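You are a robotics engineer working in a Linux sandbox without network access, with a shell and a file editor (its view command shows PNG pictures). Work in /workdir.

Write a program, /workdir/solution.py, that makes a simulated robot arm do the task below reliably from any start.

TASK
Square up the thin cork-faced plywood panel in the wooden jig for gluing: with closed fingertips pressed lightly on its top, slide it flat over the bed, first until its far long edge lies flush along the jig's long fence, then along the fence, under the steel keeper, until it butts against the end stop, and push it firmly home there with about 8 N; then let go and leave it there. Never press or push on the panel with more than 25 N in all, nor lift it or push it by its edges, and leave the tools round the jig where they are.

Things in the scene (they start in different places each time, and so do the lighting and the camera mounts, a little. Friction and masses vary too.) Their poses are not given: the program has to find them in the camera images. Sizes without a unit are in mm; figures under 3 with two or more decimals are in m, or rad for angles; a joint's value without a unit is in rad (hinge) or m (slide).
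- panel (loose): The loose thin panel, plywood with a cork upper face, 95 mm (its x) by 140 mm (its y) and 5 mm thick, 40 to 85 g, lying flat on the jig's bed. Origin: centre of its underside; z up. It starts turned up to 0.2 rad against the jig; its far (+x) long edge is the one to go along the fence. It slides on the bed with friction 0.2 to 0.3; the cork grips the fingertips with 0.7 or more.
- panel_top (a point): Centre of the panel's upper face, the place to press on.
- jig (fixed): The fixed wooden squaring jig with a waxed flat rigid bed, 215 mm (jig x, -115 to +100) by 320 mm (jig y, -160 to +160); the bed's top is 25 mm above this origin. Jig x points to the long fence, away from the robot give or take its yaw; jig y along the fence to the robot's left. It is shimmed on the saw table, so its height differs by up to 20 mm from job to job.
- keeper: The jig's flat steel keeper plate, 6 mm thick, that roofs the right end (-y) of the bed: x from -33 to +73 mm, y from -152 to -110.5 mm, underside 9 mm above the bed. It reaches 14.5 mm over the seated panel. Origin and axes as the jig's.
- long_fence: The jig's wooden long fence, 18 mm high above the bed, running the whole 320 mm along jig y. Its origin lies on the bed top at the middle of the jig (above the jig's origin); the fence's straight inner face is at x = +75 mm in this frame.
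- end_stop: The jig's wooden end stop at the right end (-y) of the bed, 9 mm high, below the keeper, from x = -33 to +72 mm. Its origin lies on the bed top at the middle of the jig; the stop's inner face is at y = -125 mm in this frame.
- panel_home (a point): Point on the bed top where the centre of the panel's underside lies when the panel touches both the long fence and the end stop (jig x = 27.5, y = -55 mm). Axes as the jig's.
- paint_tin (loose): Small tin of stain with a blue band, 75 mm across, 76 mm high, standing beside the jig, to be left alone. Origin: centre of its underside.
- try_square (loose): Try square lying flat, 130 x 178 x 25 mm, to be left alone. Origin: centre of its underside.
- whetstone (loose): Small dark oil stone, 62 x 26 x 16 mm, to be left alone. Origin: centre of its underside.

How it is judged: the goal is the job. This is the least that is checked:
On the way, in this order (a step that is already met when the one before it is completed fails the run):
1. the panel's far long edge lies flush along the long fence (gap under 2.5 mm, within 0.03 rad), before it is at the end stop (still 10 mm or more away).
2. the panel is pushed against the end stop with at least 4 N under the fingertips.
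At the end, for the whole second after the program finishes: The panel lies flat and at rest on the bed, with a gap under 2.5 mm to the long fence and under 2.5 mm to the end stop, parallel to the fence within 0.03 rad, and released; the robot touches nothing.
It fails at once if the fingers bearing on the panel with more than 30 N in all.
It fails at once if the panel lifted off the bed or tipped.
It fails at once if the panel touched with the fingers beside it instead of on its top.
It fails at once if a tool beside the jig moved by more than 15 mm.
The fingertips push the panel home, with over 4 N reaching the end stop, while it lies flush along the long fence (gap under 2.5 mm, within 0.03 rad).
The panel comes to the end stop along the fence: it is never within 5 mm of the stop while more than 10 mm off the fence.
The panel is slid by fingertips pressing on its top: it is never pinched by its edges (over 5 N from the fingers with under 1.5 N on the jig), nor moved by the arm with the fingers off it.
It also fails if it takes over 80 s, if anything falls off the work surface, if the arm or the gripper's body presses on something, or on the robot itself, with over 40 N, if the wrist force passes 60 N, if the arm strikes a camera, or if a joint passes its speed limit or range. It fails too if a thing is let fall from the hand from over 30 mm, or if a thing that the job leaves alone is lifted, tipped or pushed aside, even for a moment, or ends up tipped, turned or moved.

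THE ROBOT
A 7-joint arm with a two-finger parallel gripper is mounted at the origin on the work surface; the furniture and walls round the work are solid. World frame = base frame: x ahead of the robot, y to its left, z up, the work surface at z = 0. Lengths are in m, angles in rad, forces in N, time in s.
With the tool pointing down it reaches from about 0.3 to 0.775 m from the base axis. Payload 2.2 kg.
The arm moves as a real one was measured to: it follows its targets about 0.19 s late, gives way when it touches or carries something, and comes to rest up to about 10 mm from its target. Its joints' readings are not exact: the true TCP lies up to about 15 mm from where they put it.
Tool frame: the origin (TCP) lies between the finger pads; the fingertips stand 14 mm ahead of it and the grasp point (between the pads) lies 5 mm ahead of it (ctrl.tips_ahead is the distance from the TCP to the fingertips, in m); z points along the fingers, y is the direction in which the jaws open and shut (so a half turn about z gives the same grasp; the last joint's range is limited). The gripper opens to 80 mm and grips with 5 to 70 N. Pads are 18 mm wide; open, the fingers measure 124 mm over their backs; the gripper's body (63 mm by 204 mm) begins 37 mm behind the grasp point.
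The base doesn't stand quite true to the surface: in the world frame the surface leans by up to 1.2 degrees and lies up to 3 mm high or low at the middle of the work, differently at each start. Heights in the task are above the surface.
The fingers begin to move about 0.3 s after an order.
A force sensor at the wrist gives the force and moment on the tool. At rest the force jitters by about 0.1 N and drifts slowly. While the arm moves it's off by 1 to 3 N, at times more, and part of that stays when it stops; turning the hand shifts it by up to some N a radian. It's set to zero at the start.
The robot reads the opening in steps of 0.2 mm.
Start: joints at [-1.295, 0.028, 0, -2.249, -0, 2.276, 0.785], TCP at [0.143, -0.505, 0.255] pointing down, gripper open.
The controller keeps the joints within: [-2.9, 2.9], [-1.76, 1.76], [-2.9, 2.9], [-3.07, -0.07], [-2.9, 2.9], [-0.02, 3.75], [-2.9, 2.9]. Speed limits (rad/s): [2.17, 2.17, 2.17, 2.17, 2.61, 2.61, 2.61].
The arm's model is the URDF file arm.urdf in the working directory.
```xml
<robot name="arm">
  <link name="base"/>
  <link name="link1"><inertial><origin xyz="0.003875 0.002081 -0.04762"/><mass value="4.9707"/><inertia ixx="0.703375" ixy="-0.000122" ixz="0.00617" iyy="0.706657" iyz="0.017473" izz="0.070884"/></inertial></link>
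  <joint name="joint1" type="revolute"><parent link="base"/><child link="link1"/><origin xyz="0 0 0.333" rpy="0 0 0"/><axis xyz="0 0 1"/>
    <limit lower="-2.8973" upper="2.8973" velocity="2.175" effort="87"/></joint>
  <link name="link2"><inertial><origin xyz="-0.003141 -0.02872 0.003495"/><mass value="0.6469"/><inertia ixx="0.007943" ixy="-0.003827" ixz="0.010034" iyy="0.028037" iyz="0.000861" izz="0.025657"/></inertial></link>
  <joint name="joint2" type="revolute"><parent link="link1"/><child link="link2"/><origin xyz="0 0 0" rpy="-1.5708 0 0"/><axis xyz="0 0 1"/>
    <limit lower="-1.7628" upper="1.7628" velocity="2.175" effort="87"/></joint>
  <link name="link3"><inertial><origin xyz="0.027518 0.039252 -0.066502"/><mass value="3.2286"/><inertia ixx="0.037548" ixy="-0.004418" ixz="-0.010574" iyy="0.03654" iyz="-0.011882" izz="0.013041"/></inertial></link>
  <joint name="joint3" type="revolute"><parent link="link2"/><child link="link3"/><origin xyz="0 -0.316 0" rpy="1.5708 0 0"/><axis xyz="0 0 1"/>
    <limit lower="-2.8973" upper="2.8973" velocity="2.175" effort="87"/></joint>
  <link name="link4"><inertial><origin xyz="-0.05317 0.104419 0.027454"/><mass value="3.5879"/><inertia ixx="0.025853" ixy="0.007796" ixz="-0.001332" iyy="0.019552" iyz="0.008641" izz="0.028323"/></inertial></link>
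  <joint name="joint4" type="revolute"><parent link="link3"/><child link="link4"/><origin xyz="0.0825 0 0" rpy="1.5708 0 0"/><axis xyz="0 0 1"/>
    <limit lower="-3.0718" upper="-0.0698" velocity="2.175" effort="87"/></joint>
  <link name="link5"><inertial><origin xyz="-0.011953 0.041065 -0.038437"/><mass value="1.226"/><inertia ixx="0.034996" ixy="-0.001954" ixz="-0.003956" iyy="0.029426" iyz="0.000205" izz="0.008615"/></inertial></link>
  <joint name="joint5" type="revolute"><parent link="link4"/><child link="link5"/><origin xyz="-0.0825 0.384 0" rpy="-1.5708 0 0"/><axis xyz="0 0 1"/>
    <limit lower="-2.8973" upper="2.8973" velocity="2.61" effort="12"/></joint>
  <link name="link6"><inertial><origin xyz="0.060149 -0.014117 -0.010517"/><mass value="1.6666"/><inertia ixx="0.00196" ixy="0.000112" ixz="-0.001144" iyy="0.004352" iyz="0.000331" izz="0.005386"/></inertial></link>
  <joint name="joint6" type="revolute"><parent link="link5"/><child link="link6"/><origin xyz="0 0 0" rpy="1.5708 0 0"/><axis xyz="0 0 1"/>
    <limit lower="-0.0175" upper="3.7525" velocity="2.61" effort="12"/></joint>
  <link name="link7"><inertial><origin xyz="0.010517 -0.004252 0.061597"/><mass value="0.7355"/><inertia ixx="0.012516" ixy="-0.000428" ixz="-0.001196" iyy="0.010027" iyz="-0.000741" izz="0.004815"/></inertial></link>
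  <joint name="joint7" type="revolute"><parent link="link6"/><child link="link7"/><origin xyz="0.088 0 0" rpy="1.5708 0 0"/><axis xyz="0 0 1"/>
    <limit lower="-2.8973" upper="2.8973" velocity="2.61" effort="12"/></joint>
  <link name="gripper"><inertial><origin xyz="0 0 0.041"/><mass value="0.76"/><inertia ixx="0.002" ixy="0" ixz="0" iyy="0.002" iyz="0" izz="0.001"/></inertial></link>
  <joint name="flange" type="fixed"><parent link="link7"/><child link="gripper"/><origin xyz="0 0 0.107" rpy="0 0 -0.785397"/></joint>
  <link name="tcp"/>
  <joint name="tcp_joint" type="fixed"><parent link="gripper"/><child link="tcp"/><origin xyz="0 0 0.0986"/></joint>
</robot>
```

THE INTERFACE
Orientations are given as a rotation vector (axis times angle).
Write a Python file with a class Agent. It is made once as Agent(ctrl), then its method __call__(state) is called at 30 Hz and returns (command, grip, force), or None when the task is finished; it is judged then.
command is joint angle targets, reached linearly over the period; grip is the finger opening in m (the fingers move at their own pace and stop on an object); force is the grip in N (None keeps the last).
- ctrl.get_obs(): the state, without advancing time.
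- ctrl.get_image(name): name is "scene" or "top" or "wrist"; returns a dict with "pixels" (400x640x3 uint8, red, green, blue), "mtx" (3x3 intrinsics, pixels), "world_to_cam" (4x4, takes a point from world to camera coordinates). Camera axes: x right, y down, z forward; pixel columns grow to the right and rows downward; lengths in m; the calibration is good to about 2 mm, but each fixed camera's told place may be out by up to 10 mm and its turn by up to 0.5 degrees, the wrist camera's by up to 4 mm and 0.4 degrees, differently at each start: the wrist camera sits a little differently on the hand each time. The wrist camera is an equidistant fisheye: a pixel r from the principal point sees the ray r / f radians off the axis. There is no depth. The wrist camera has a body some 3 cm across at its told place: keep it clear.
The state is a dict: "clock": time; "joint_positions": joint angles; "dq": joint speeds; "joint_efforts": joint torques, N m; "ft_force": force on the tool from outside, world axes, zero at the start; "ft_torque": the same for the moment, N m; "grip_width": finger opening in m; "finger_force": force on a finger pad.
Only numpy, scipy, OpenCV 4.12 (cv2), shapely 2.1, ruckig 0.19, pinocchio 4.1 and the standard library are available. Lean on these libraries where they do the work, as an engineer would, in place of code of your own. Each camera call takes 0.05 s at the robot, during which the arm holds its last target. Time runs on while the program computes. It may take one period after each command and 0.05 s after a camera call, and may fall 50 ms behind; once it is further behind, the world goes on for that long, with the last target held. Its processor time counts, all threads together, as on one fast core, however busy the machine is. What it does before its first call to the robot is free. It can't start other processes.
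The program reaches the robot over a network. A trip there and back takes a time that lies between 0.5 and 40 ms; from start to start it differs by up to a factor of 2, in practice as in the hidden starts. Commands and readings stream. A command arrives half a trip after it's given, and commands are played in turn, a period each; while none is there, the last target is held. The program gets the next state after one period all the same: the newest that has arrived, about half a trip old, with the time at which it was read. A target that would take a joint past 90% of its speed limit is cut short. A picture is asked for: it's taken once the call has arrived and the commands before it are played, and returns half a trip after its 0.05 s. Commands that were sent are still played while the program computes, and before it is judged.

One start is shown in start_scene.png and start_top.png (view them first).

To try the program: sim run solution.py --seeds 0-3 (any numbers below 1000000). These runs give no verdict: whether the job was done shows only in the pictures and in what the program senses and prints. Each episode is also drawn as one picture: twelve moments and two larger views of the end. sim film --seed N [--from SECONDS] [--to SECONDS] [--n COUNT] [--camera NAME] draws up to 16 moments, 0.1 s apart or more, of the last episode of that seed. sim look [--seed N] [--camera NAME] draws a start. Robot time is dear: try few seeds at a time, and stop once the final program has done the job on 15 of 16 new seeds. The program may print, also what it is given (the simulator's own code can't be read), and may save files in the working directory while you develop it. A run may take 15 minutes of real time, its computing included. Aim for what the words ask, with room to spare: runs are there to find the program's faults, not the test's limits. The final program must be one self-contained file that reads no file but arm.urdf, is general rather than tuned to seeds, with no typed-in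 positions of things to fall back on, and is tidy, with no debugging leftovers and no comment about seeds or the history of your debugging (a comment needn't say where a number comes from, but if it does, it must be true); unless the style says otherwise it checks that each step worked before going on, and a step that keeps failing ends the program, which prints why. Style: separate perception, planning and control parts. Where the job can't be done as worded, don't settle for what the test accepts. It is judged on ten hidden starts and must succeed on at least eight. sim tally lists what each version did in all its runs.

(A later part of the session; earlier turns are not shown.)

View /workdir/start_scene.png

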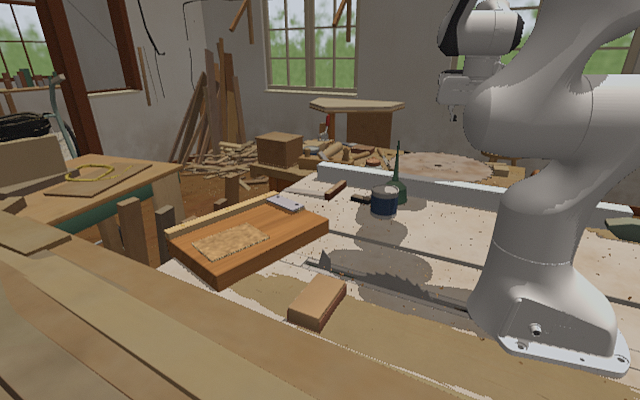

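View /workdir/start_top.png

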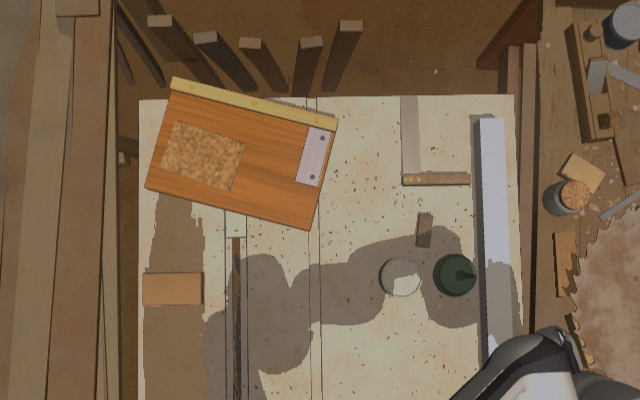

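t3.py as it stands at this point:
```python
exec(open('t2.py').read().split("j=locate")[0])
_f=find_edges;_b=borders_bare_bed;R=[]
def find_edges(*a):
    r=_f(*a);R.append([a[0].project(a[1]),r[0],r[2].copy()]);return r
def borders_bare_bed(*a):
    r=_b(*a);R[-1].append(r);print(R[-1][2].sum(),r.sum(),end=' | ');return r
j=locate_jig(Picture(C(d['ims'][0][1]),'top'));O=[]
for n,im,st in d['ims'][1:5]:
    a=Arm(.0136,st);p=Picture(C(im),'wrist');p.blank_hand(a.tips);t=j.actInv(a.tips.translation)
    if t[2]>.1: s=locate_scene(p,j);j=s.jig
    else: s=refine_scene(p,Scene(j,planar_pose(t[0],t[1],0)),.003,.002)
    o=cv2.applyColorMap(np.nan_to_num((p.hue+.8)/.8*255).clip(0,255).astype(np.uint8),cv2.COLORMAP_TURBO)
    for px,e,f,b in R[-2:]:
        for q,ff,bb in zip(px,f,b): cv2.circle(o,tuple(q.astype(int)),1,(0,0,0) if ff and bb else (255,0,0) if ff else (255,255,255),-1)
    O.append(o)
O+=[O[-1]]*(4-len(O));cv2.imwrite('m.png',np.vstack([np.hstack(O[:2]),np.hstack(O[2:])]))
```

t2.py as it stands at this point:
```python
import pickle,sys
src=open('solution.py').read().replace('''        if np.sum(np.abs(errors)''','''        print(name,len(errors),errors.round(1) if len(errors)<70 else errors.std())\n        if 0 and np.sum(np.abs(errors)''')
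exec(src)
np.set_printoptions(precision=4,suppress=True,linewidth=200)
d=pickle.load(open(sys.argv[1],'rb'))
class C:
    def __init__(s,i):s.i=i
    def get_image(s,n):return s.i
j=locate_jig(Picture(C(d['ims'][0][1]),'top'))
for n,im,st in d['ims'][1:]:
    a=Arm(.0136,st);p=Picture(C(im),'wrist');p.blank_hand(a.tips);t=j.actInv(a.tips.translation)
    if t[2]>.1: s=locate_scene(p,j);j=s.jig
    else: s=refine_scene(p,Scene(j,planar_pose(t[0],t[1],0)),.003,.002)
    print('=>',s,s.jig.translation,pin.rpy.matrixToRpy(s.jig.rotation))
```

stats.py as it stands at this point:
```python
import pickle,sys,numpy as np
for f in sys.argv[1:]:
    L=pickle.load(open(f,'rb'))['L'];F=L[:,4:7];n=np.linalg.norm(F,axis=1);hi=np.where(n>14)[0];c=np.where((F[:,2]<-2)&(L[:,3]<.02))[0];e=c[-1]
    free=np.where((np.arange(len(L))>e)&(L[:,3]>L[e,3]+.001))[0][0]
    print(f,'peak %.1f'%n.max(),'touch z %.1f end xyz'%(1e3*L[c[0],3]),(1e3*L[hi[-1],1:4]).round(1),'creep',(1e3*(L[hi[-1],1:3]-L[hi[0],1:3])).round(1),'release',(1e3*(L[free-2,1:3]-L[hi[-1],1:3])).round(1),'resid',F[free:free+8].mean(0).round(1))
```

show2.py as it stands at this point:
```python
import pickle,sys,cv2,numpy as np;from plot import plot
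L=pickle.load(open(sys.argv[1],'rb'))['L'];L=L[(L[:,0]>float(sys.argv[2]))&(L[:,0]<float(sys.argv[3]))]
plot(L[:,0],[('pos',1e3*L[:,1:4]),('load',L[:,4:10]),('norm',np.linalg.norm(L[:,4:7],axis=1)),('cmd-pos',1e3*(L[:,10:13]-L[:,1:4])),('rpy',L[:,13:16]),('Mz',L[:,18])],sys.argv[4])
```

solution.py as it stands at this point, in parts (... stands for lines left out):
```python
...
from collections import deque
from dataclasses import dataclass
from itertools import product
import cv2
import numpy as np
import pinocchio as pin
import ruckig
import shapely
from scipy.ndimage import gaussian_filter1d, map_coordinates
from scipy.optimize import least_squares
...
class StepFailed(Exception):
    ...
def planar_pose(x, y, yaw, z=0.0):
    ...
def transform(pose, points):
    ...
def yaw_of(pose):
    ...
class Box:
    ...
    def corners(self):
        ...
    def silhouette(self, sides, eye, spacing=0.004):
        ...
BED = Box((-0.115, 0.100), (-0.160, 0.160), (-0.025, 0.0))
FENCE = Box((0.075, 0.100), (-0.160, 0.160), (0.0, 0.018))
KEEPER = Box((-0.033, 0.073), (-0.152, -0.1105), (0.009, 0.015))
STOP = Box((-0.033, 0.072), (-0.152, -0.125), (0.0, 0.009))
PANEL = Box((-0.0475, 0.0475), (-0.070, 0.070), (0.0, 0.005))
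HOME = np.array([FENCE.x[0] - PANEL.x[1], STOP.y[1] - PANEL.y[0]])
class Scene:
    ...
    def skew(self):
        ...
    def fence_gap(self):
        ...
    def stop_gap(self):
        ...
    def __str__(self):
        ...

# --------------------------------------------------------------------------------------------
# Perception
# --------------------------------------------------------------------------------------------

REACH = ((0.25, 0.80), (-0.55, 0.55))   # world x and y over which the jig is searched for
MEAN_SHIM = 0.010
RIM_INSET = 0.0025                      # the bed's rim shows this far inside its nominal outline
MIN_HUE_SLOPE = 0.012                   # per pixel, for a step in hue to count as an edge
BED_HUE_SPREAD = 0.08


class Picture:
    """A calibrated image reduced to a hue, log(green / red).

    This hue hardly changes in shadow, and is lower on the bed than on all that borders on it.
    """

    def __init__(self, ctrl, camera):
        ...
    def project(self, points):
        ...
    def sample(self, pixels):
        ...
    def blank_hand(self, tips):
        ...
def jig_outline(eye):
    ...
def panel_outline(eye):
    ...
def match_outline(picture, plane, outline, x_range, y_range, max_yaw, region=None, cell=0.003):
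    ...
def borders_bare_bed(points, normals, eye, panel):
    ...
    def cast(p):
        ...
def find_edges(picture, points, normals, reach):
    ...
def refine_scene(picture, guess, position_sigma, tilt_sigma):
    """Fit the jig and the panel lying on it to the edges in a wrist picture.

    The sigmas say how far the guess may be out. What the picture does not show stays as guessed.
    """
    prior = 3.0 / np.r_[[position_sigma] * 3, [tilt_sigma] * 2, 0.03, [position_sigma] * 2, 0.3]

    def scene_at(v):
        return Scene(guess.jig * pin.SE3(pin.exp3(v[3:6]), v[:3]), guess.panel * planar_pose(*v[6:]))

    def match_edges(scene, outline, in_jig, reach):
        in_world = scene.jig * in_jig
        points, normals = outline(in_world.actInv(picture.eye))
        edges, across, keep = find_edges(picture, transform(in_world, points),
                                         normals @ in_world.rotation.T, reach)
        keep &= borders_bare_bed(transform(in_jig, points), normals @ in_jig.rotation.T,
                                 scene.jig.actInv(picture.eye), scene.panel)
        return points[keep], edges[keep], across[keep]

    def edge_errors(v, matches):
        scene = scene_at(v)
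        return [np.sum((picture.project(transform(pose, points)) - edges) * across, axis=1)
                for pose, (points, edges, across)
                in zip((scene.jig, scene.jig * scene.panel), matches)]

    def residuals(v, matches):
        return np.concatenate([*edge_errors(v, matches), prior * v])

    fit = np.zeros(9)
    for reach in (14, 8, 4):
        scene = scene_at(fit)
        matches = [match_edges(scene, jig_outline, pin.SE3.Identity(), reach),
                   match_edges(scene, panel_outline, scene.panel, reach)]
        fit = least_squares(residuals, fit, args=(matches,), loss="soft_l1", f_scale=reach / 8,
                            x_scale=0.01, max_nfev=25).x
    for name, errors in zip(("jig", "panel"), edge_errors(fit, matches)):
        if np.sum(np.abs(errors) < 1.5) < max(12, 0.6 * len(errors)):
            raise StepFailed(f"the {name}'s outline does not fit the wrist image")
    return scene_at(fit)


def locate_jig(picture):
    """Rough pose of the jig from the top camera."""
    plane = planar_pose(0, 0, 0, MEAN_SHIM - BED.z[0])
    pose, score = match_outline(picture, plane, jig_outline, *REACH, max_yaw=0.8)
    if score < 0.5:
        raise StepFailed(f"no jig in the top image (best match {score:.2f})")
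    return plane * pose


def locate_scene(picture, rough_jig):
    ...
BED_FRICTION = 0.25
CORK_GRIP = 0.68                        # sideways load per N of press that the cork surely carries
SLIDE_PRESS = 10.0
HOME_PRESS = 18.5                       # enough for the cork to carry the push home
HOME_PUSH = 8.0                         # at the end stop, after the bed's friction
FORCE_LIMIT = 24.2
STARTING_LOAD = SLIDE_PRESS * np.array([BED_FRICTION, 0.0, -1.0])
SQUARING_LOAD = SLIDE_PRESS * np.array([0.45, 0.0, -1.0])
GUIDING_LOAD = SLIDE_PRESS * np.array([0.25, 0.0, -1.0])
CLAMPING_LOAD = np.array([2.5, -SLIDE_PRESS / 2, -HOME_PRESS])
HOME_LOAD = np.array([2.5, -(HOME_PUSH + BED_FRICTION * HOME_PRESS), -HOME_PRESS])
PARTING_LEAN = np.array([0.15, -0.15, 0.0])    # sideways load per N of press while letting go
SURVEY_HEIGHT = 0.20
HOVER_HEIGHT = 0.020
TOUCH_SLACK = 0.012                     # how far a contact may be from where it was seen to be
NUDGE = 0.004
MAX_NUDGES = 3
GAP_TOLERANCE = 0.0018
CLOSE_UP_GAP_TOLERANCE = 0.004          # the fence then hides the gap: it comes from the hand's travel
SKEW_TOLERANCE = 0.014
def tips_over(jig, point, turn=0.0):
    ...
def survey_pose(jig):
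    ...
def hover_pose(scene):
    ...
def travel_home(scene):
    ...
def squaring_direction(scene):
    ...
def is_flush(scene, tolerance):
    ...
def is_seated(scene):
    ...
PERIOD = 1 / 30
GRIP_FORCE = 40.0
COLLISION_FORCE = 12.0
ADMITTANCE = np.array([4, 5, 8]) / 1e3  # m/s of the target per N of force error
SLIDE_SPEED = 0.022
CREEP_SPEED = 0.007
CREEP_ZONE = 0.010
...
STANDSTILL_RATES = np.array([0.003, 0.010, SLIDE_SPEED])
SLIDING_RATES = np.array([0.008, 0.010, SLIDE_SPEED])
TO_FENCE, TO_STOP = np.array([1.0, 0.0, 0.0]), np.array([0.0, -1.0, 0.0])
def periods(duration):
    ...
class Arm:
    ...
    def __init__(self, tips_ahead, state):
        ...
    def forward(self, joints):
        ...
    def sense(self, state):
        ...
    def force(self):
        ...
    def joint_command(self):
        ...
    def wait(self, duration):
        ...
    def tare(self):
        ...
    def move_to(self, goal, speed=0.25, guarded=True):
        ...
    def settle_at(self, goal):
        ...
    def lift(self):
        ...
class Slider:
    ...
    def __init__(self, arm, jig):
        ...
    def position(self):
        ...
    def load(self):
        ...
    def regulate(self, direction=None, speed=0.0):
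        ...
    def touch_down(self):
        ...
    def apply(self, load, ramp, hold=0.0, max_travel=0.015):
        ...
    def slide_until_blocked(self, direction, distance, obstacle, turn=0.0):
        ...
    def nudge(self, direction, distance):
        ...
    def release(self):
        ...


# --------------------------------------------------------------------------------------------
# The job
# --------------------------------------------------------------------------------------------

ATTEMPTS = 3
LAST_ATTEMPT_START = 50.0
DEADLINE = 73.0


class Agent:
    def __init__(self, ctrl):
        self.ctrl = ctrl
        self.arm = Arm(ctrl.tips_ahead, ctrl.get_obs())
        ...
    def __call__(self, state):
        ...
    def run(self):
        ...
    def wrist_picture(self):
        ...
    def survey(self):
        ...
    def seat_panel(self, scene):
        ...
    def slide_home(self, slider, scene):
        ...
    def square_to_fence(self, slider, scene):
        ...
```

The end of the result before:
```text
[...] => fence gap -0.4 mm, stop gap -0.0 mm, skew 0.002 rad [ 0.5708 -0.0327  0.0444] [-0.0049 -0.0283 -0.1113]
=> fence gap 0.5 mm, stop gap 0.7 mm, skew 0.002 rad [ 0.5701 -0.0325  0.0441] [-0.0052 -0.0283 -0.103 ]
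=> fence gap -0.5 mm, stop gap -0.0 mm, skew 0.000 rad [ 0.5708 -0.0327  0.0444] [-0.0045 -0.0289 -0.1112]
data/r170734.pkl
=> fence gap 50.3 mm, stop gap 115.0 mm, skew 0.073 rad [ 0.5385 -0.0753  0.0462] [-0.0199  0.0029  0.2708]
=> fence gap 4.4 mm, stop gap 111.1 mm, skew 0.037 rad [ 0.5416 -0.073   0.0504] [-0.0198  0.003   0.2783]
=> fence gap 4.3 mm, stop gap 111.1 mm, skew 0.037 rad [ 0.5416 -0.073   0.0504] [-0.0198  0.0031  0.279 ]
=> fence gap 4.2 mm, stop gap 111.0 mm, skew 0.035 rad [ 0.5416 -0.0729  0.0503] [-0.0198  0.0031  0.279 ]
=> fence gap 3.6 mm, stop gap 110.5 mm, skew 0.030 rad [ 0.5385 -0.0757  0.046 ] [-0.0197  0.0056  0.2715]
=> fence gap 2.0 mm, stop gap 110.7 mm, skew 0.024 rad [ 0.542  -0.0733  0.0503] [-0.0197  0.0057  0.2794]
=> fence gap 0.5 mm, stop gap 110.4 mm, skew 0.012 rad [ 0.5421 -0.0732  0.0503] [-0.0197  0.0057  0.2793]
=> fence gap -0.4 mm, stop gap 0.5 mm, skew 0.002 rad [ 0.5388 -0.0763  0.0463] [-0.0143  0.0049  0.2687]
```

```bash
cd /workdir; python t3.py data/r166807.pkl
```

View /workdir/m.png

```text
260 247 | 114 114 | 261 247 | 114 114 | 259 247 | 114 114 | jig 247 0.23683327083873096
panel 114 0.1976001515472382
77 194 | 21 78 | 77 194 | 31 79 | 75 196 | 31 79 | jig 60 [-0.3 -0.3 -0.3 -0.3 -0.3 -0.3 -0.3 -0.6 -0.6 -0.6 -0.6 -0.3 -0.6 -0.6 -0.6 -0.6 -0.6 -0.6  0.5  0.5  0.5  0.2 -0.3 -0.3 -0.3 -0.3 -0.3  0.2 -0.   0.5 -0.  -0.3 -0.3 -0.   0.2 -0.  -0.  -0.  -0.
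  0.2 -0.   0.5 -0.  -0.   0.2 -3.  -0.1 -0.4 -0.4 -0.4 -0.4 -0.4 -0.4 -0.4 -0.6 -0.4 -0.6 -0.6 -0.9 -0.6]
panel 26 [-1.7 -1.3 -1.  -0.9 -1.3 -1.  -0.7 -0.6 -0.7 -0.4 -0.6 -0.2 -1.1 -0.9 -1.  -1.3 -1.1 -1.2 -1.2 -1.5 -1.6 -1.2 -1.7 -1.6 -1.6 -2. ]
73 194 | 20 78 | 72 194 | 30 78 | 73 195 | 29 79 | jig 59 [-0.4 -0.4 -0.4 -0.4 -0.4 -0.4 -0.4 -0.4 -0.4 -0.6 -0.4 -0.4 -0.4 -0.6 -0.4 -0.6 -0.6 -0.6  0.5  0.5  0.5 -0.2  0.  -0.2  0.  -0.2 -0.2  0.   0.   0.  -0.2 -0.2 -0.2  0.3  0.   0.3  0.3  0.   0.
  0.   0.  -0.2  0.   0.   0.  -0.2 -0.5 -0.2 -0.5 -0.5 -0.5 -0.5 -0.5 -0.5 -0.5 -0.5 -0.7 -0.7 -0.7]
panel 26 [-1.2 -0.3 -0.8 -0.7 -0.8 -0.9 -0.5 -0.9 -1.  -0.9 -1.  -0.6 -2.1 -1.6 -1.5 -1.4 -1.4 -1.5 -1.2 -1.6 -1.3 -1.  -1.1 -1.  -1.5 -1.1]
73 194 | 17 78 | 74 194 | 32 79 | 73 195 | 28 79 | jig 59 [-0.3 -0.3 -0.3 -0.3 -0.3 -0.3 -0.3 -0.6 -0.3 -0.6 -0.6 -0.6 -0.3 -0.6 -0.6 -0.6 -0.6 -0.8  0.5  0.5  0.5 -0.2  0.  -0.2 -0.2 -0.2 -0.2  0.   0.   0.  -0.2  0.  -0.2  0.3  0.2  0.2  0.2 -0.  -0.
 -0.  -0.  -0.3 -0.  -0.  -0.  -0.1 -0.4 -0.3 -0.3 -0.3 -0.3 -0.3 -0.3 -0.3 -0.6 -0.6 -0.6 -0.6 -0.6]
panel 27 [-2.2 -1.8 -1.9 -1.7 -1.8 -1.3 -0.9 -0.7 -0.5 -0.3 -0.3 -0.1 -0.8 -0.7 -0.3 -0.2 -1.1 -0.7 -0.8 -0.7 -1.1 -1.5 -1.2 -1.6 -1.5 -1.9 -2. ]
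```

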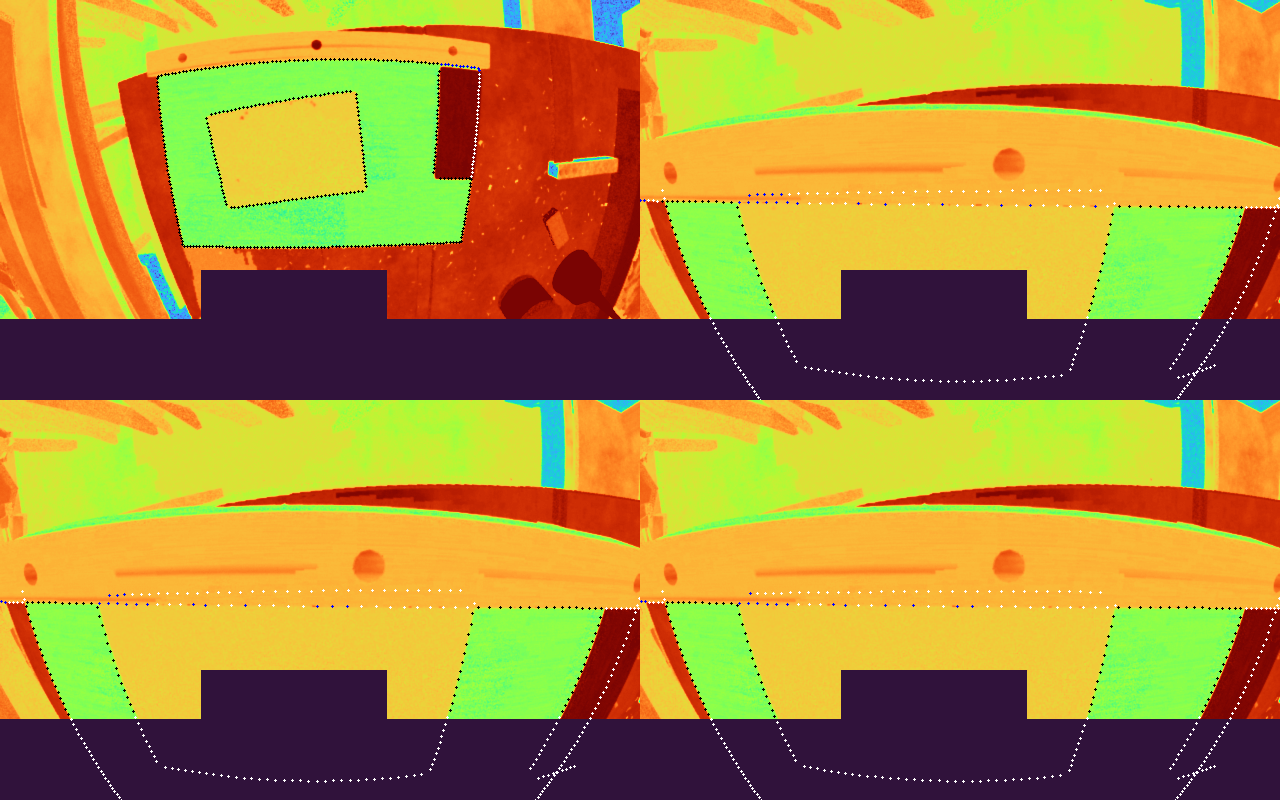

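```bash
cd /workdir; python - <<'E'
s=open('solution.py').read()
def R(a,b):
    global s
    assert s.count(a)==1,a
    s=s.replace(a,b)
R("f_scale=reach / 8","f_scale=EDGE_ERROR")
R("np.abs(errors) < 1.5","np.abs(errors) < EDGE_ERROR")
R("BED_HUE_SPREAD = 0.08\n","BED_HUE_SPREAD = 0.08\nEDGE_ERROR = 2.0                        # pixels, beyond which an edge counts as an outlier\n")
R("(14, 8, 4)","(18, 10, 5, 4)")
R("RIM_INSET = 0.0025","RIM_INSET = 0.0022")
open('solution.py','w').write(s)
E
for f in data/r166807.pkl data/r139896.pkl data/r141225.pkl data/r170734.pkl; do echo $f; python t2.py $f | grep '=>'|cut -c1-62; done
cat solution.py hook.txt > dev.py; sim run dev.py --seeds 6-9 | tee out.txt; sed -i 's/n>14/n>17/' stats.py; python stats.py $(grep -o 'data/r.*pkl' out.txt); python show2.py data/r166807.pkl 9 42 p.png
```

View /workdir/p.png

```text
data/r166807.pkl
=> fence gap 45.4 mm, stop gap 91.0 mm, skew 0.119 rad [ 0.571
=> fence gap 4.3 mm, stop gap 83.5 mm, skew 0.021 rad [ 0.5701
=> fence gap 3.4 mm, stop gap 83.3 mm, skew 0.015 rad [ 0.5701
=> fence gap 3.4 mm, stop gap 83.3 mm, skew 0.014 rad [ 0.5701
=> fence gap 1.4 mm, stop gap 83.0 mm, skew 0.013 rad [ 0.5709
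=> fence gap 1.9 mm, stop gap 83.0 mm, skew 0.009 rad [ 0.5703
=> fence gap -0.3 mm, stop gap 0.2 mm, skew 0.002 rad [ 0.5708
=> fence gap 0.6 mm, stop gap 0.8 mm, skew 0.005 rad [ 0.57   
=> fence gap -0.4 mm, stop gap 0.2 mm, skew 0.001 rad [ 0.5708
data/r139896.pkl
=> fence gap 53.6 mm, stop gap 118.7 mm, skew 0.020 rad [ 0.57
=> fence gap 0.7 mm, stop gap 118.0 mm, skew -0.001 rad [ 0.57
=> fence gap -1.0 mm, stop gap 110.8 mm, skew -0.001 rad [ 0.5
=> fence gap 0.4 mm, stop gap 110.4 mm, skew -0.003 rad [ 0.57
=> fence gap -0.9 mm, stop gap 104.9 mm, skew -0.002 rad [ 0.5
=> fence gap 0.3 mm, stop gap 104.9 mm, skew -0.000 rad [ 0.57
data/r141225.pkl
=> fence gap 67.3 mm, stop gap 110.4 mm, skew -0.179 rad [ 0.5
=> fence gap 0.3 mm, stop gap 102.7 mm, skew -0.002 rad [ 0.56
=> fence gap -0.4 mm, stop gap 0.2 mm, skew 0.001 rad [ 0.5683
=> fence gap -0.4 mm, stop gap 0.2 mm, skew 0.000 rad [ 0.5682
=> fence gap 1.5 mm, stop gap 1.4 mm, skew 0.001 rad [ 0.5664 
=> fence gap -0.4 mm, stop gap 0.3 mm, skew 0.001 rad [ 0.5682
data/r170734.pkl
=> fence gap 50.8 mm, stop gap 115.4 mm, skew 0.075 rad [ 0.53
=> fence gap 4.5 mm, stop gap 110.9 mm, skew 0.035 rad [ 0.538
=> fence gap 4.3 mm, stop gap 110.9 mm, skew 0.033 rad [ 0.538
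=> fence gap 4.3 mm, stop gap 110.9 mm, skew 0.033 rad [ 0.538
=> fence gap 3.9 mm, stop gap 110.8 mm, skew 0.032 rad [ 0.538
=> fence gap 1.8 mm, stop gap 109.5 mm, skew 0.019 rad [ 0.538
=> fence gap 0.3 mm, stop gap 109.1 mm, skew 0.006 rad [ 0.538
=> fence gap -0.3 mm, stop gap 0.7 mm, skew 0.003 rad [ 0.5389
seed 6: ran (41.76 s, 0.56 s of it while the program computed)
  peaks (forces smoothed over 0.04 s; joint_speed as a share of its limit): {'wrist_N': 21.95, 'joint_speed': 0.29}
  printed:
      fit fence gap 50.8 mm, stop gap 115.4 mm, skew 0.075 rad [ 0.5388 -0.0757  0.0457] [-0.015  0.005  0.268]
      fit fence gap 6.4 mm, stop gap 111.7 mm, skew 0.046 rad [ 0.538  -0.0681  0.0447] [-0.016  0.005  0.278]
      fit fence gap 0.6 mm, stop gap 112.3 mm, skew 0.001 rad [ 0.5378 -0.0672  0.0443] [-0.015  0.005  0.279]
    Pushed home with about 7.5 N, 21.9 N in all.
      fit fence gap -0.5 mm, stop gap 0.9 mm, skew 0.002 rad [ 0.5387 -0.0767  0.0457] [-0.012  0.003  0.268]
    Panel seated: fence gap -0.5 mm, stop gap 0.9 mm, skew 0.002 rad.
    data/r170734.pkl
seed 7: ran (39.96 s, 0.56 s of it while the program computed)
  peaks (forces smoothed over 0.04 s; joint_speed as a share of its limit): {'wrist_N': 22.59, 'joint_speed': 0.31}
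  printed:
      fit fence gap 45.5 mm, stop gap 91.0 mm, skew 0.119 rad [ 0.571  -0.0322  0.0439] [-0.003 -0.023 -0.111]
      fit fence gap 8.4 mm, stop gap 84.4 mm, skew 0.051 rad [ 0.57   -0.0267  0.0427] [-0.003 -0.023 -0.103]
      fit fence gap 1.6 mm, stop gap 85.9 mm, skew 0.003 rad [ 0.5702 -0.0265  0.0428] [-0.003 -0.023 -0.103]
    Pushed home with about 7.6 N, 22.3 N in all.
      fit fence gap -0.4 mm, stop gap 0.2 mm, skew 0.001 rad [ 0.5708 -0.0328  0.0439] [-0.004 -0.029 -0.112]
    Panel seated: fence gap -0.4 mm, stop gap 0.2 mm, skew 0.001 rad.
    data/r166807.pkl
seed 8: ran (38.67 s, 0.57 s of it while the program computed)
  peaks (forces smoothed over 0.04 s; joint_speed as a share of its limit): {'wrist_N': 22.14, 'joint_speed': 0.31}
  printed:
      fit fence gap 66.2 mm, stop gap 109.7 mm, skew -0.154 rad [ 0.5768 -0.0786  0.0503] [-0.037 -0.     0.199]
      fit fence gap 0.4 mm, stop gap 99.5 mm, skew -0.002 rad [ 0.5744 -0.0706  0.0492] [-0.037 -0.     0.211]
    Pushed home with about 7.7 N, 22.3 N in all.
      fit fence gap -0.0 mm, stop gap 0.5 mm, skew 0.002 rad [ 0.5762 -0.0802  0.0499] [-0.029 -0.005  0.197]
    Panel seated: fence gap -0.0 mm, stop gap 0.5 mm, skew 0.002 rad.
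    data/r148171.pkl
seed 9: ran (38.32 s, 0.57 s of it while the program computed)
  peaks (forces smoothed over 0.04 s; joint_speed as a share of its limit): {'wrist_N': 22.45, 'joint_speed': 0.31}
  printed:
      fit fence gap 49.0 mm, stop gap 129.4 mm, skew -0.190 rad [ 0.5361 -0.052   0.0477] [-0.03  -0.01   0.118]
      fit fence gap -1.8 mm, stop gap 115.1 mm, skew -0.003 rad [ 0.5345 -0.0438  0.0462] [-0.03  -0.009  0.128]
    Pushed home with about 7.7 N, 22.4 N in all.
      fit fence gap -0.5 mm, stop gap 0.3 mm, skew -0.002 rad [ 0.5361 -0.0523  0.0475] [-0.031 -0.011  0.119]
    Panel seated: fence gap -0.5 mm, stop gap 0.3 mm, skew -0.002 rad.
    data/r133978.pkl
seed 6 drawn, picture: /workdir/pics/film_14_6.png
seed 7 drawn, picture: /workdir/pics/film_14_7.png
seed 8 drawn, picture: /workdir/pics/film_14_8.png
seed 9 drawn, picture: /workdir/pics/film_14_9.png
4 run
data/r170734.pkl peak 22.0 touch z 1.0 end xyz [ 26.2 -56.5  -1.3] creep [-0.1 -0.1] release [-0.   0.4] resid [ 0.1 -0.3  0.4]
data/r166807.pkl peak 22.4 touch z 2.8 end xyz [ 25.7 -57.1   0.4] creep [-0.1 -0.1] release [0.2 0.3] resid [0.4 0.2 0.7]
data/r148171.pkl peak 22.3 touch z 3.0 end xyz [ 25.2 -56.5  -0.6] creep [-0.1 -0.3] release [0.2 0.3] resid [-0.1 -0.2  0.2]
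data/r133978.pkl peak 22.7 touch z 3.6 end xyz [ 28.6 -56.5   0. ] creep [-0.2 -0.3] release [-0.4  0.6] resid [0.1 0.  0.1]
```

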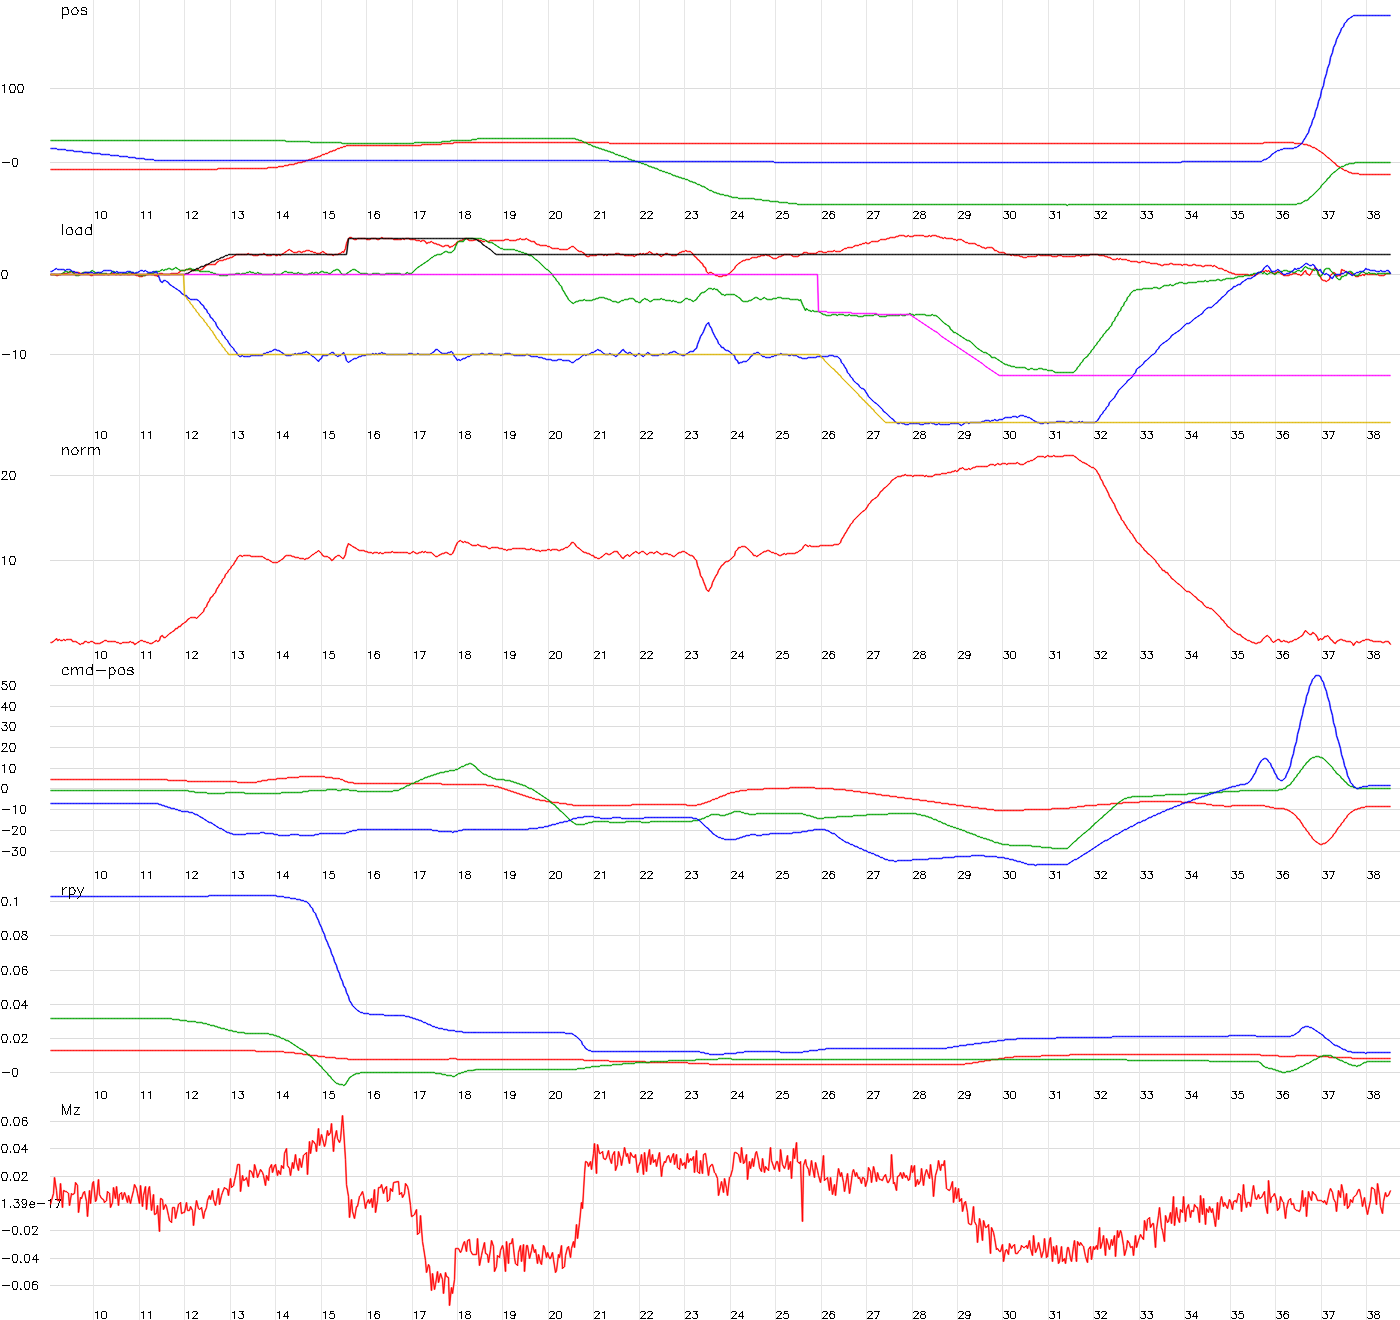

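```bash
cd /workdir; sed -i 's/^LAST_ATTEMPT_START = 50.0/LAST_ATTEMPT_START = 45.0/; s/^DEADLINE = 73.0/DEADLINE = 70.0                         # leaves time to let go and look/; s/max(12, 0.6/max(10, 0.6/; s/if score < 0.5:/if score < 0.4:/' solution.py; awk 'length>100{print FILENAME":"NR": "length}' solution.py; sed -n '/^# Planning/,/^def periods/p' solution.py; sim run solution.py --seeds 100-103
```

View /workdir/pics/film_14_8.png

```text
solution.py:237: 101
solution.py:321: 103
solution.py:557: 101
solution.py:650: 101
# Planning. A load is the force of the fingertips on the panel, in the jig's axes.
# --------------------------------------------------------------------------------------------

BED_FRICTION = 0.25
CORK_GRIP = 0.68                        # sideways load per N of press that the cork surely carries
SLIDE_PRESS = 10.0
HOME_PRESS = 18.5                       # enough for the cork to carry the push home
HOME_PUSH = 8.0                         # at the end stop, after the bed's friction
FORCE_LIMIT = 24.2

STARTING_LOAD = SLIDE_PRESS * np.array([BED_FRICTION, 0.0, -1.0])
SQUARING_LOAD = SLIDE_PRESS * np.array([0.45, 0.0, -1.0])
GUIDING_LOAD = SLIDE_PRESS * np.array([0.25, 0.0, -1.0])
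CLAMPING_LOAD = np.array([2.5, -SLIDE_PRESS / 2, -HOME_PRESS])
HOME_LOAD = np.array([2.5, -(HOME_PUSH + BED_FRICTION * HOME_PRESS), -HOME_PRESS])
PARTING_LEAN = np.array([0.15, -0.15, 0.0])    # sideways load per N of press while letting go

SURVEY_HEIGHT = 0.20
HOVER_HEIGHT = 0.020
TOUCH_SLACK = 0.012                     # how far a contact may be from where it was seen to be
NUDGE = 0.004
MAX_NUDGES = 3
GAP_TOLERANCE = 0.0018
CLOSE_UP_GAP_TOLERANCE = 0.004          # the fence then hides the gap: it comes from the hand's travel
SKEW_TOLERANCE = 0.014


def tips_over(jig, point, turn=0.0):
    """World (x, y, z, yaw) of the fingertips, pointing down at a point in the jig frame."""
    return np.r_[jig.act(np.array(point, float)), yaw_of(jig) + turn]


def survey_pose(jig):
    """From here the wrist camera sees the whole jig, with the foot of the fence."""
    return tips_over(jig, (-0.025, 0.0, SURVEY_HEIGHT))


def hover_pose(scene):
    """Above the middle of the panel, square to it."""
    above = scene.panel.translation + [0.0, 0.0, PANEL.z[1] + HOVER_HEIGHT]
    return tips_over(scene.jig, above, scene.skew)


def travel_home(scene):
    """Distances the panel's centre has to go to the fence and to the end stop."""
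    return (HOME - scene.panel.translation[:2]) * [1, -1]


def squaring_direction(scene):
    """The way along the fence that swings the panel flush about the corner that touches it."""
    return np.array([0.0, 1.0 if scene.skew > 0 else -1.0, 0.0])


def is_flush(scene, tolerance):
    return abs(scene.fence_gap) < tolerance and abs(scene.skew) < SKEW_TOLERANCE


def is_seated(scene):
    return is_flush(scene, GAP_TOLERANCE) and abs(scene.stop_gap) < GAP_TOLERANCE


# --------------------------------------------------------------------------------------------
# Control. Motions are generators that update the arm's target and yield once a period.
# --------------------------------------------------------------------------------------------

PERIOD = 1 / 30
GRIP_FORCE = 40.0
COLLISION_FORCE = 12.0
ADMITTANCE = np.array([4, 5, 8]) / 1e3  # m/s of the target per N of force error
SLIDE_SPEED = 0.022
CREEP_SPEED = 0.007
CREEP_ZONE = 0.010
# At a standstill the joints stick, and quick corrections across the fence make the press jump.
STANDSTILL_RATES = np.array([0.003, 0.010, SLIDE_SPEED])
SLIDING_RATES = np.array([0.008, 0.010, SLIDE_SPEED])
TO_FENCE, TO_STOP = np.array([1.0, 0.0, 0.0]), np.array([0.0, -1.0, 0.0])


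def periods(duration):
seed 100: ran (39.65 s, 0.55 s of it while the program computed)
  peaks (forces smoothed over 0.04 s; joint_speed as a share of its limit): {'wrist_N': 22.28, 'joint_speed': 0.28}
  printed:
    Pushed home with about 7.7 N, 22.3 N in all.
    Panel seated: fence gap -0.6 mm, stop gap 0.1 mm, skew 0.000 rad.
seed 101: ran (40.14 s, 0.55 s of it while the program computed)
  peaks (forces smoothed over 0.04 s; joint_speed as a share of its limit): {'wrist_N': 22.71, 'joint_speed': 0.31}
  printed:
    Pushed home with about 7.6 N, 22.4 N in all.
    Panel seated: fence gap -0.7 mm, stop gap -0.2 mm, skew 0.000 rad.
seed 102: ran (40.7 s, 0.54 s of it while the program computed)
  peaks (forces smoothed over 0.04 s; joint_speed as a share of its limit): {'wrist_N': 22.82, 'joint_speed': 0.31}
  printed:
    Pushed home with about 7.8 N, 22.4 N in all.
    Panel seated: fence gap -0.4 mm, stop gap -0.1 mm, skew -0.000 rad.
seed 103: ran (40.68 s, 0.55 s of it while the program computed)
  peaks (forces smoothed over 0.04 s; joint_speed as a share of its limit): {'wrist_N': 22.42, 'joint_speed': 0.31}
  printed:
    Pushed home with about 7.8 N, 22.4 N in all.
    Panel seated: fence gap -0.6 mm, stop gap 0.6 mm, skew -0.001 rad.
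seed 100 drawn, picture: /workdir/pics/film_18_100.png
seed 101 drawn, picture: /workdir/pics/film_18_101.png
seed 102 drawn, picture: /workdir/pics/film_18_102.png
seed 103 drawn, picture: /workdir/pics/film_18_103.png
4 run
```

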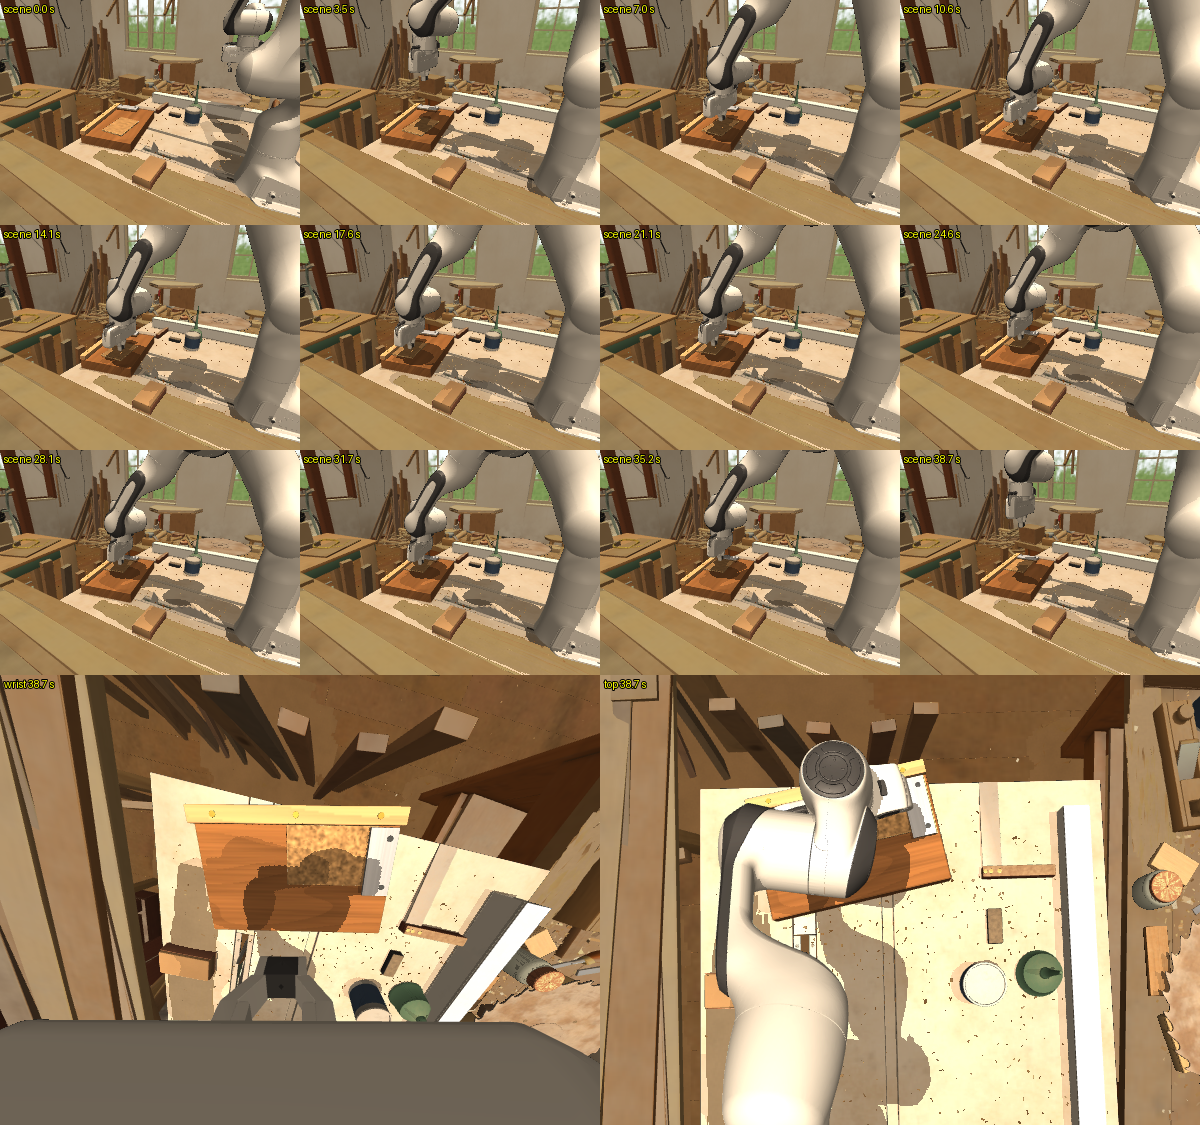

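```bash
cd /workdir; : > final.txt; for s in 104-107 108-111 112-115; do sim run solution.py --seeds $s | tee -a final.txt; grep -qE 'failed|stopped' final.txt && break; done; python -c "
import cv2,glob,numpy as np
F=[glob.glob(f'pics/film_*_{s}.png') for s in range(100,116)]
I=[cv2.resize(cv2.imread(f[0])[745:1025,140:560],(375,250)) if f else np.zeros((250,375,3),np.uint8) for f in F]
cv2.imwrite('m.png',np.vstack([np.hstack(I[i:i+4]) for i in range(0,16,4)]))"
```

View /workdir/m.png

```text
seed 104: ran (40.37 s, 0.57 s of it while the program computed)
  peaks (forces smoothed over 0.04 s; joint_speed as a share of its limit): {'wrist_N': 22.8, 'joint_speed': 0.31}
  printed:
    Pushed home with about 7.7 N, 22.6 N in all.
    Panel seated: fence gap -0.7 mm, stop gap 0.2 mm, skew -0.002 rad.
seed 105: ran (41.62 s, 0.57 s of it while the program computed)
  peaks (forces smoothed over 0.04 s; joint_speed as a share of its limit): {'wrist_N': 22.49, 'joint_speed': 0.31}
  printed:
    Pushed home with about 7.6 N, 22.3 N in all.
    Panel seated: fence gap -0.4 mm, stop gap 0.5 mm, skew 0.001 rad.
seed 106: ran (38.68 s, 0.57 s of it while the program computed)
  peaks (forces smoothed over 0.04 s; joint_speed as a share of its limit): {'wrist_N': 22.5, 'joint_speed': 0.29}
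  printed:
    Pushed home with about 7.6 N, 22.4 N in all.
    Panel seated: fence gap -0.5 mm, stop gap 0.4 mm, skew -0.000 rad.
seed 107: ran (38.08 s, 0.57 s of it while the program computed)
  peaks (forces smoothed over 0.04 s; joint_speed as a share of its limit): {'wrist_N': 23.34, 'joint_speed': 0.31}
  printed:
    Pushed home with about 7.5 N, 22.2 N in all.
    Panel seated: fence gap 0.0 mm, stop gap 0.3 mm, skew -0.002 rad.
seed 104 drawn, picture: /workdir/pics/film_22_104.png
seed 105 drawn, picture: /workdir/pics/film_22_105.png
seed 106 drawn, picture: /workdir/pics/film_22_106.png
seed 107 drawn, picture: /workdir/pics/film_22_107.png
4 run
seed 108: ran (38.93 s, 0.56 s of it while the program computed)
  peaks (forces smoothed over 0.04 s; joint_speed as a share of its limit): {'wrist_N': 22.48, 'joint_speed': 0.31}
  printed:
    Pushed home with about 7.5 N, 22.3 N in all.
    Panel seated: fence gap -0.7 mm, stop gap 0.1 mm, skew -0.001 rad.
seed 109: ran (39.11 s, 0.55 s of it while the program computed)
  peaks (forces smoothed over 0.04 s; joint_speed as a share of its limit): {'wrist_N': 22.72, 'joint_speed': 0.31}
  printed:
    Pushed home with about 7.6 N, 22.1 N in all.
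    Panel seated: fence gap -0.5 mm, stop gap 0.2 mm, skew 0.001 rad.
seed 110: ran (37.98 s, 0.55 s of it while the program computed)
  peaks (forces smoothed over 0.04 s; joint_speed as a share of its limit): {'wrist_N': 22.39, 'joint_speed': 0.31}
  printed:
    Pushed home with about 7.9 N, 22.5 N in all.
    Panel seated: fence gap -0.5 mm, stop gap 0.2 mm, skew -0.001 rad.
seed 111: ran (40.63 s, 0.56 s of it while the program computed)
  peaks (forces smoothed over 0.04 s; joint_speed as a share of its limit): {'wrist_N': 22.38, 'joint_speed': 0.31}
  printed:
    Pushed home with about 7.8 N, 22.3 N in all.
    Panel seated: fence gap -0.7 mm, stop gap 0.1 mm, skew -0.000 rad.
seed 108 drawn, picture: /workdir/pics/film_26_108.png
seed 109 drawn, picture: /workdir/pics/film_26_109.png
seed 110 drawn, picture: /workdir/pics/film_26_110.png
seed 111 drawn, picture: /workdir/pics/film_26_111.png
4 run
seed 112: ran (42.83 s, 0.53 s of it while the program computed)
  peaks (forces smoothed over 0.04 s; joint_speed as a share of its limit): {'wrist_N': 22.27, 'joint_speed': 0.31}
  printed:
    Pushed home with about 7.6 N, 22.3 N in all.
    Panel seated: fence gap -0.8 mm, stop gap 0.4 mm, skew -0.000 rad.
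seed 113: ran (37.17 s, 0.56 s of it while the program computed)
  peaks (forces smoothed over 0.04 s; joint_speed as a share of its limit): {'wrist_N': 22.65, 'joint_speed': 0.31}
  printed:
    Pushed home with about 7.4 N, 22.3 N in all.
    Panel seated: fence gap 0.0 mm, stop gap 0.6 mm, skew -0.002 rad.
seed 114: ran (39.98 s, 0.57 s of it while the program computed)
  peaks (forces smoothed over 0.04 s; joint_speed as a share of its limit): {'wrist_N': 22.67, 'joint_speed': 0.31}
  printed:
    Pushed home with about 7.6 N, 22.5 N in all.
    Panel seated: fence gap -0.3 mm, stop gap 0.3 mm, skew 0.002 rad.
seed 115: ran (41.99 s, 0.57 s of it while the program computed)
  peaks (forces smoothed over 0.04 s; joint_speed as a share of its limit): {'wrist_N': 22.7, 'joint_speed': 0.31}
  printed:
    Pushed home with about 7.7 N, 22.4 N in all.
    Panel seated: fence gap -0.7 mm, stop gap 0.3 mm, skew -0.000 rad.
seed 112 drawn, picture: /workdir/pics/film_30_112.png
seed 113 drawn, picture: /workdir/pics/film_30_113.png
seed 114 drawn, picture: /workdir/pics/film_30_114.png
seed 115 drawn, picture: /workdir/pics/film_30_115.png
4 run
```

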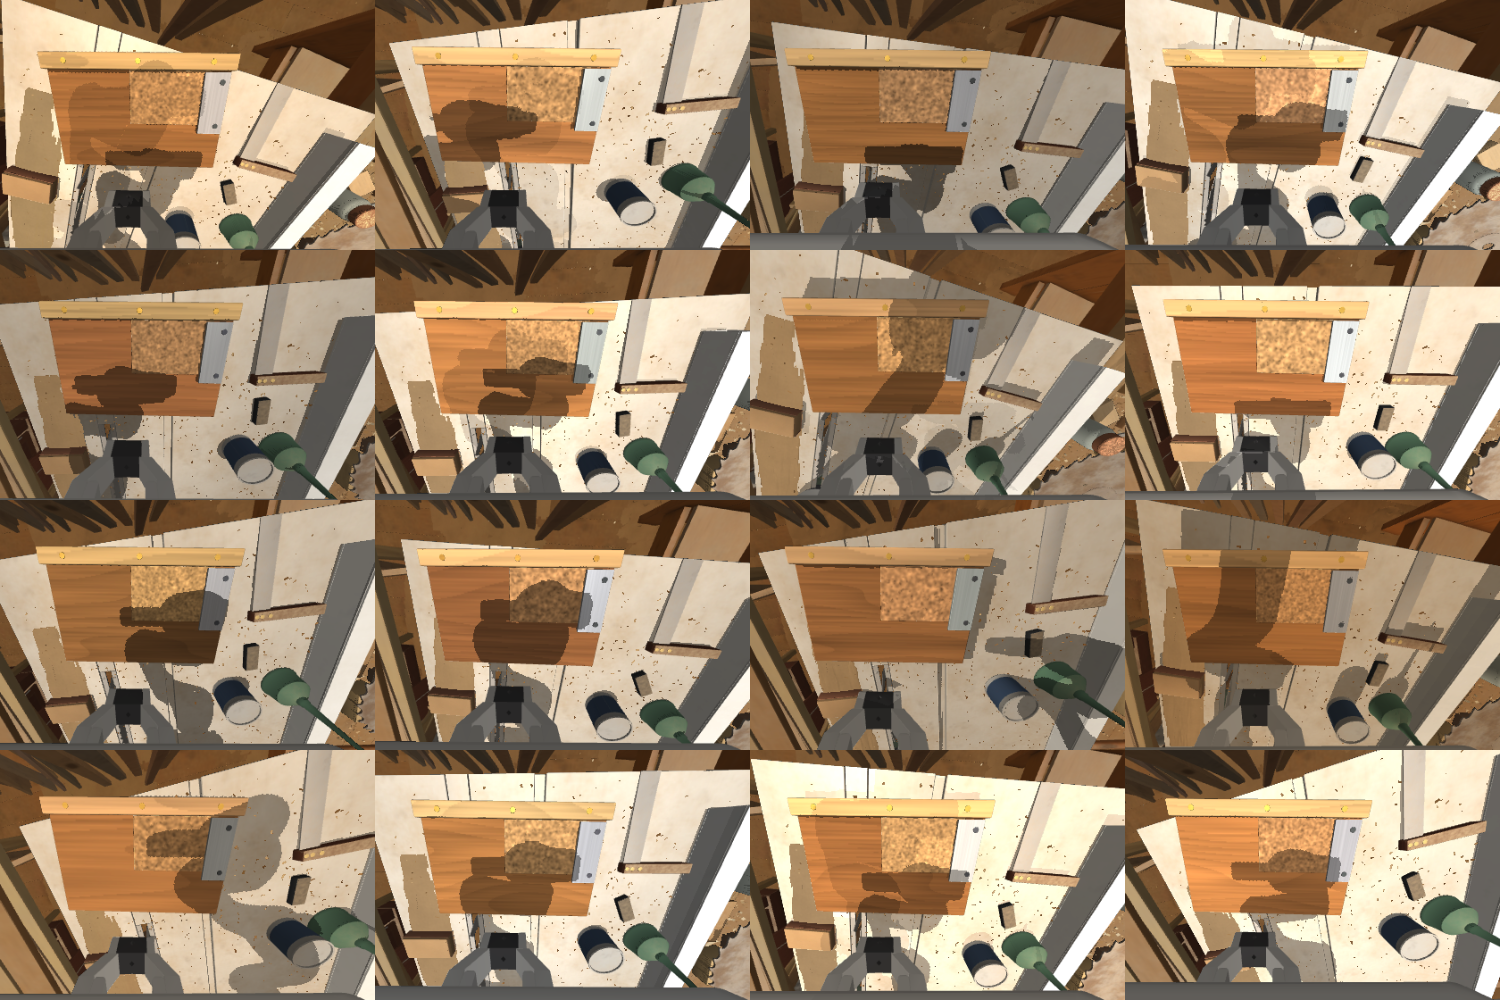

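```bash
cd /workdir; sim tally; rm -rf t[0-9]*.py dev.py dump.py plot.py show.py show2.py stats.py hook.txt exp.txt out.txt final.txt m.png p.png data __pycache__; grep -nE 'seed|pickle|open\(' solution.py; ls
```

```text
version 1, dump.py: 1 runs, on seeds 1; peak wrist force 0 N, highest fall 0 mm, largest shift of a thing to be left alone 0 mm
version 2, dump.py: 1 runs, on seeds 1; peak wrist force 10 N, highest fall 0 mm, largest shift of a thing to be left alone 0 mm
version 3, dev.py: 1 runs, on seeds 1; peak wrist force 14 N, highest fall 0 mm, largest shift of a thing to be left alone 0 mm
version 4, dev.py: 1 runs, on seeds 5; peak wrist force 23 N, highest fall 0 mm, largest shift of a thing to be left alone 0 mm
version 5, dev.py: 1 runs, on seeds 2; peak wrist force 23 N, highest fall 0 mm, largest shift of a thing to be left alone 0 mm
version 6, dev.py: 1 runs, on seeds 2; peak wrist force 23 N, highest fall 0 mm, largest shift of a thing to be left alone 0 mm
version 7, dev.py: 4 runs, on seeds 3-4,6-7; peak wrist force 26 N, highest fall 0 mm, largest shift of a thing to be left alone 0 mm
version 8, dev.py: 4 runs, on seeds 6-9; peak wrist force 23 N, highest fall 0 mm, largest shift of a thing to be left alone 0 mm
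version 9, solution.py as it stands: 16 runs, on seeds 100-115; peak wrist force 23 N, highest fall 0 mm, largest shift of a thing to be left alone 0 mm
arm.urdf
pics
solution.py
start_scene.png
start_top.png
```

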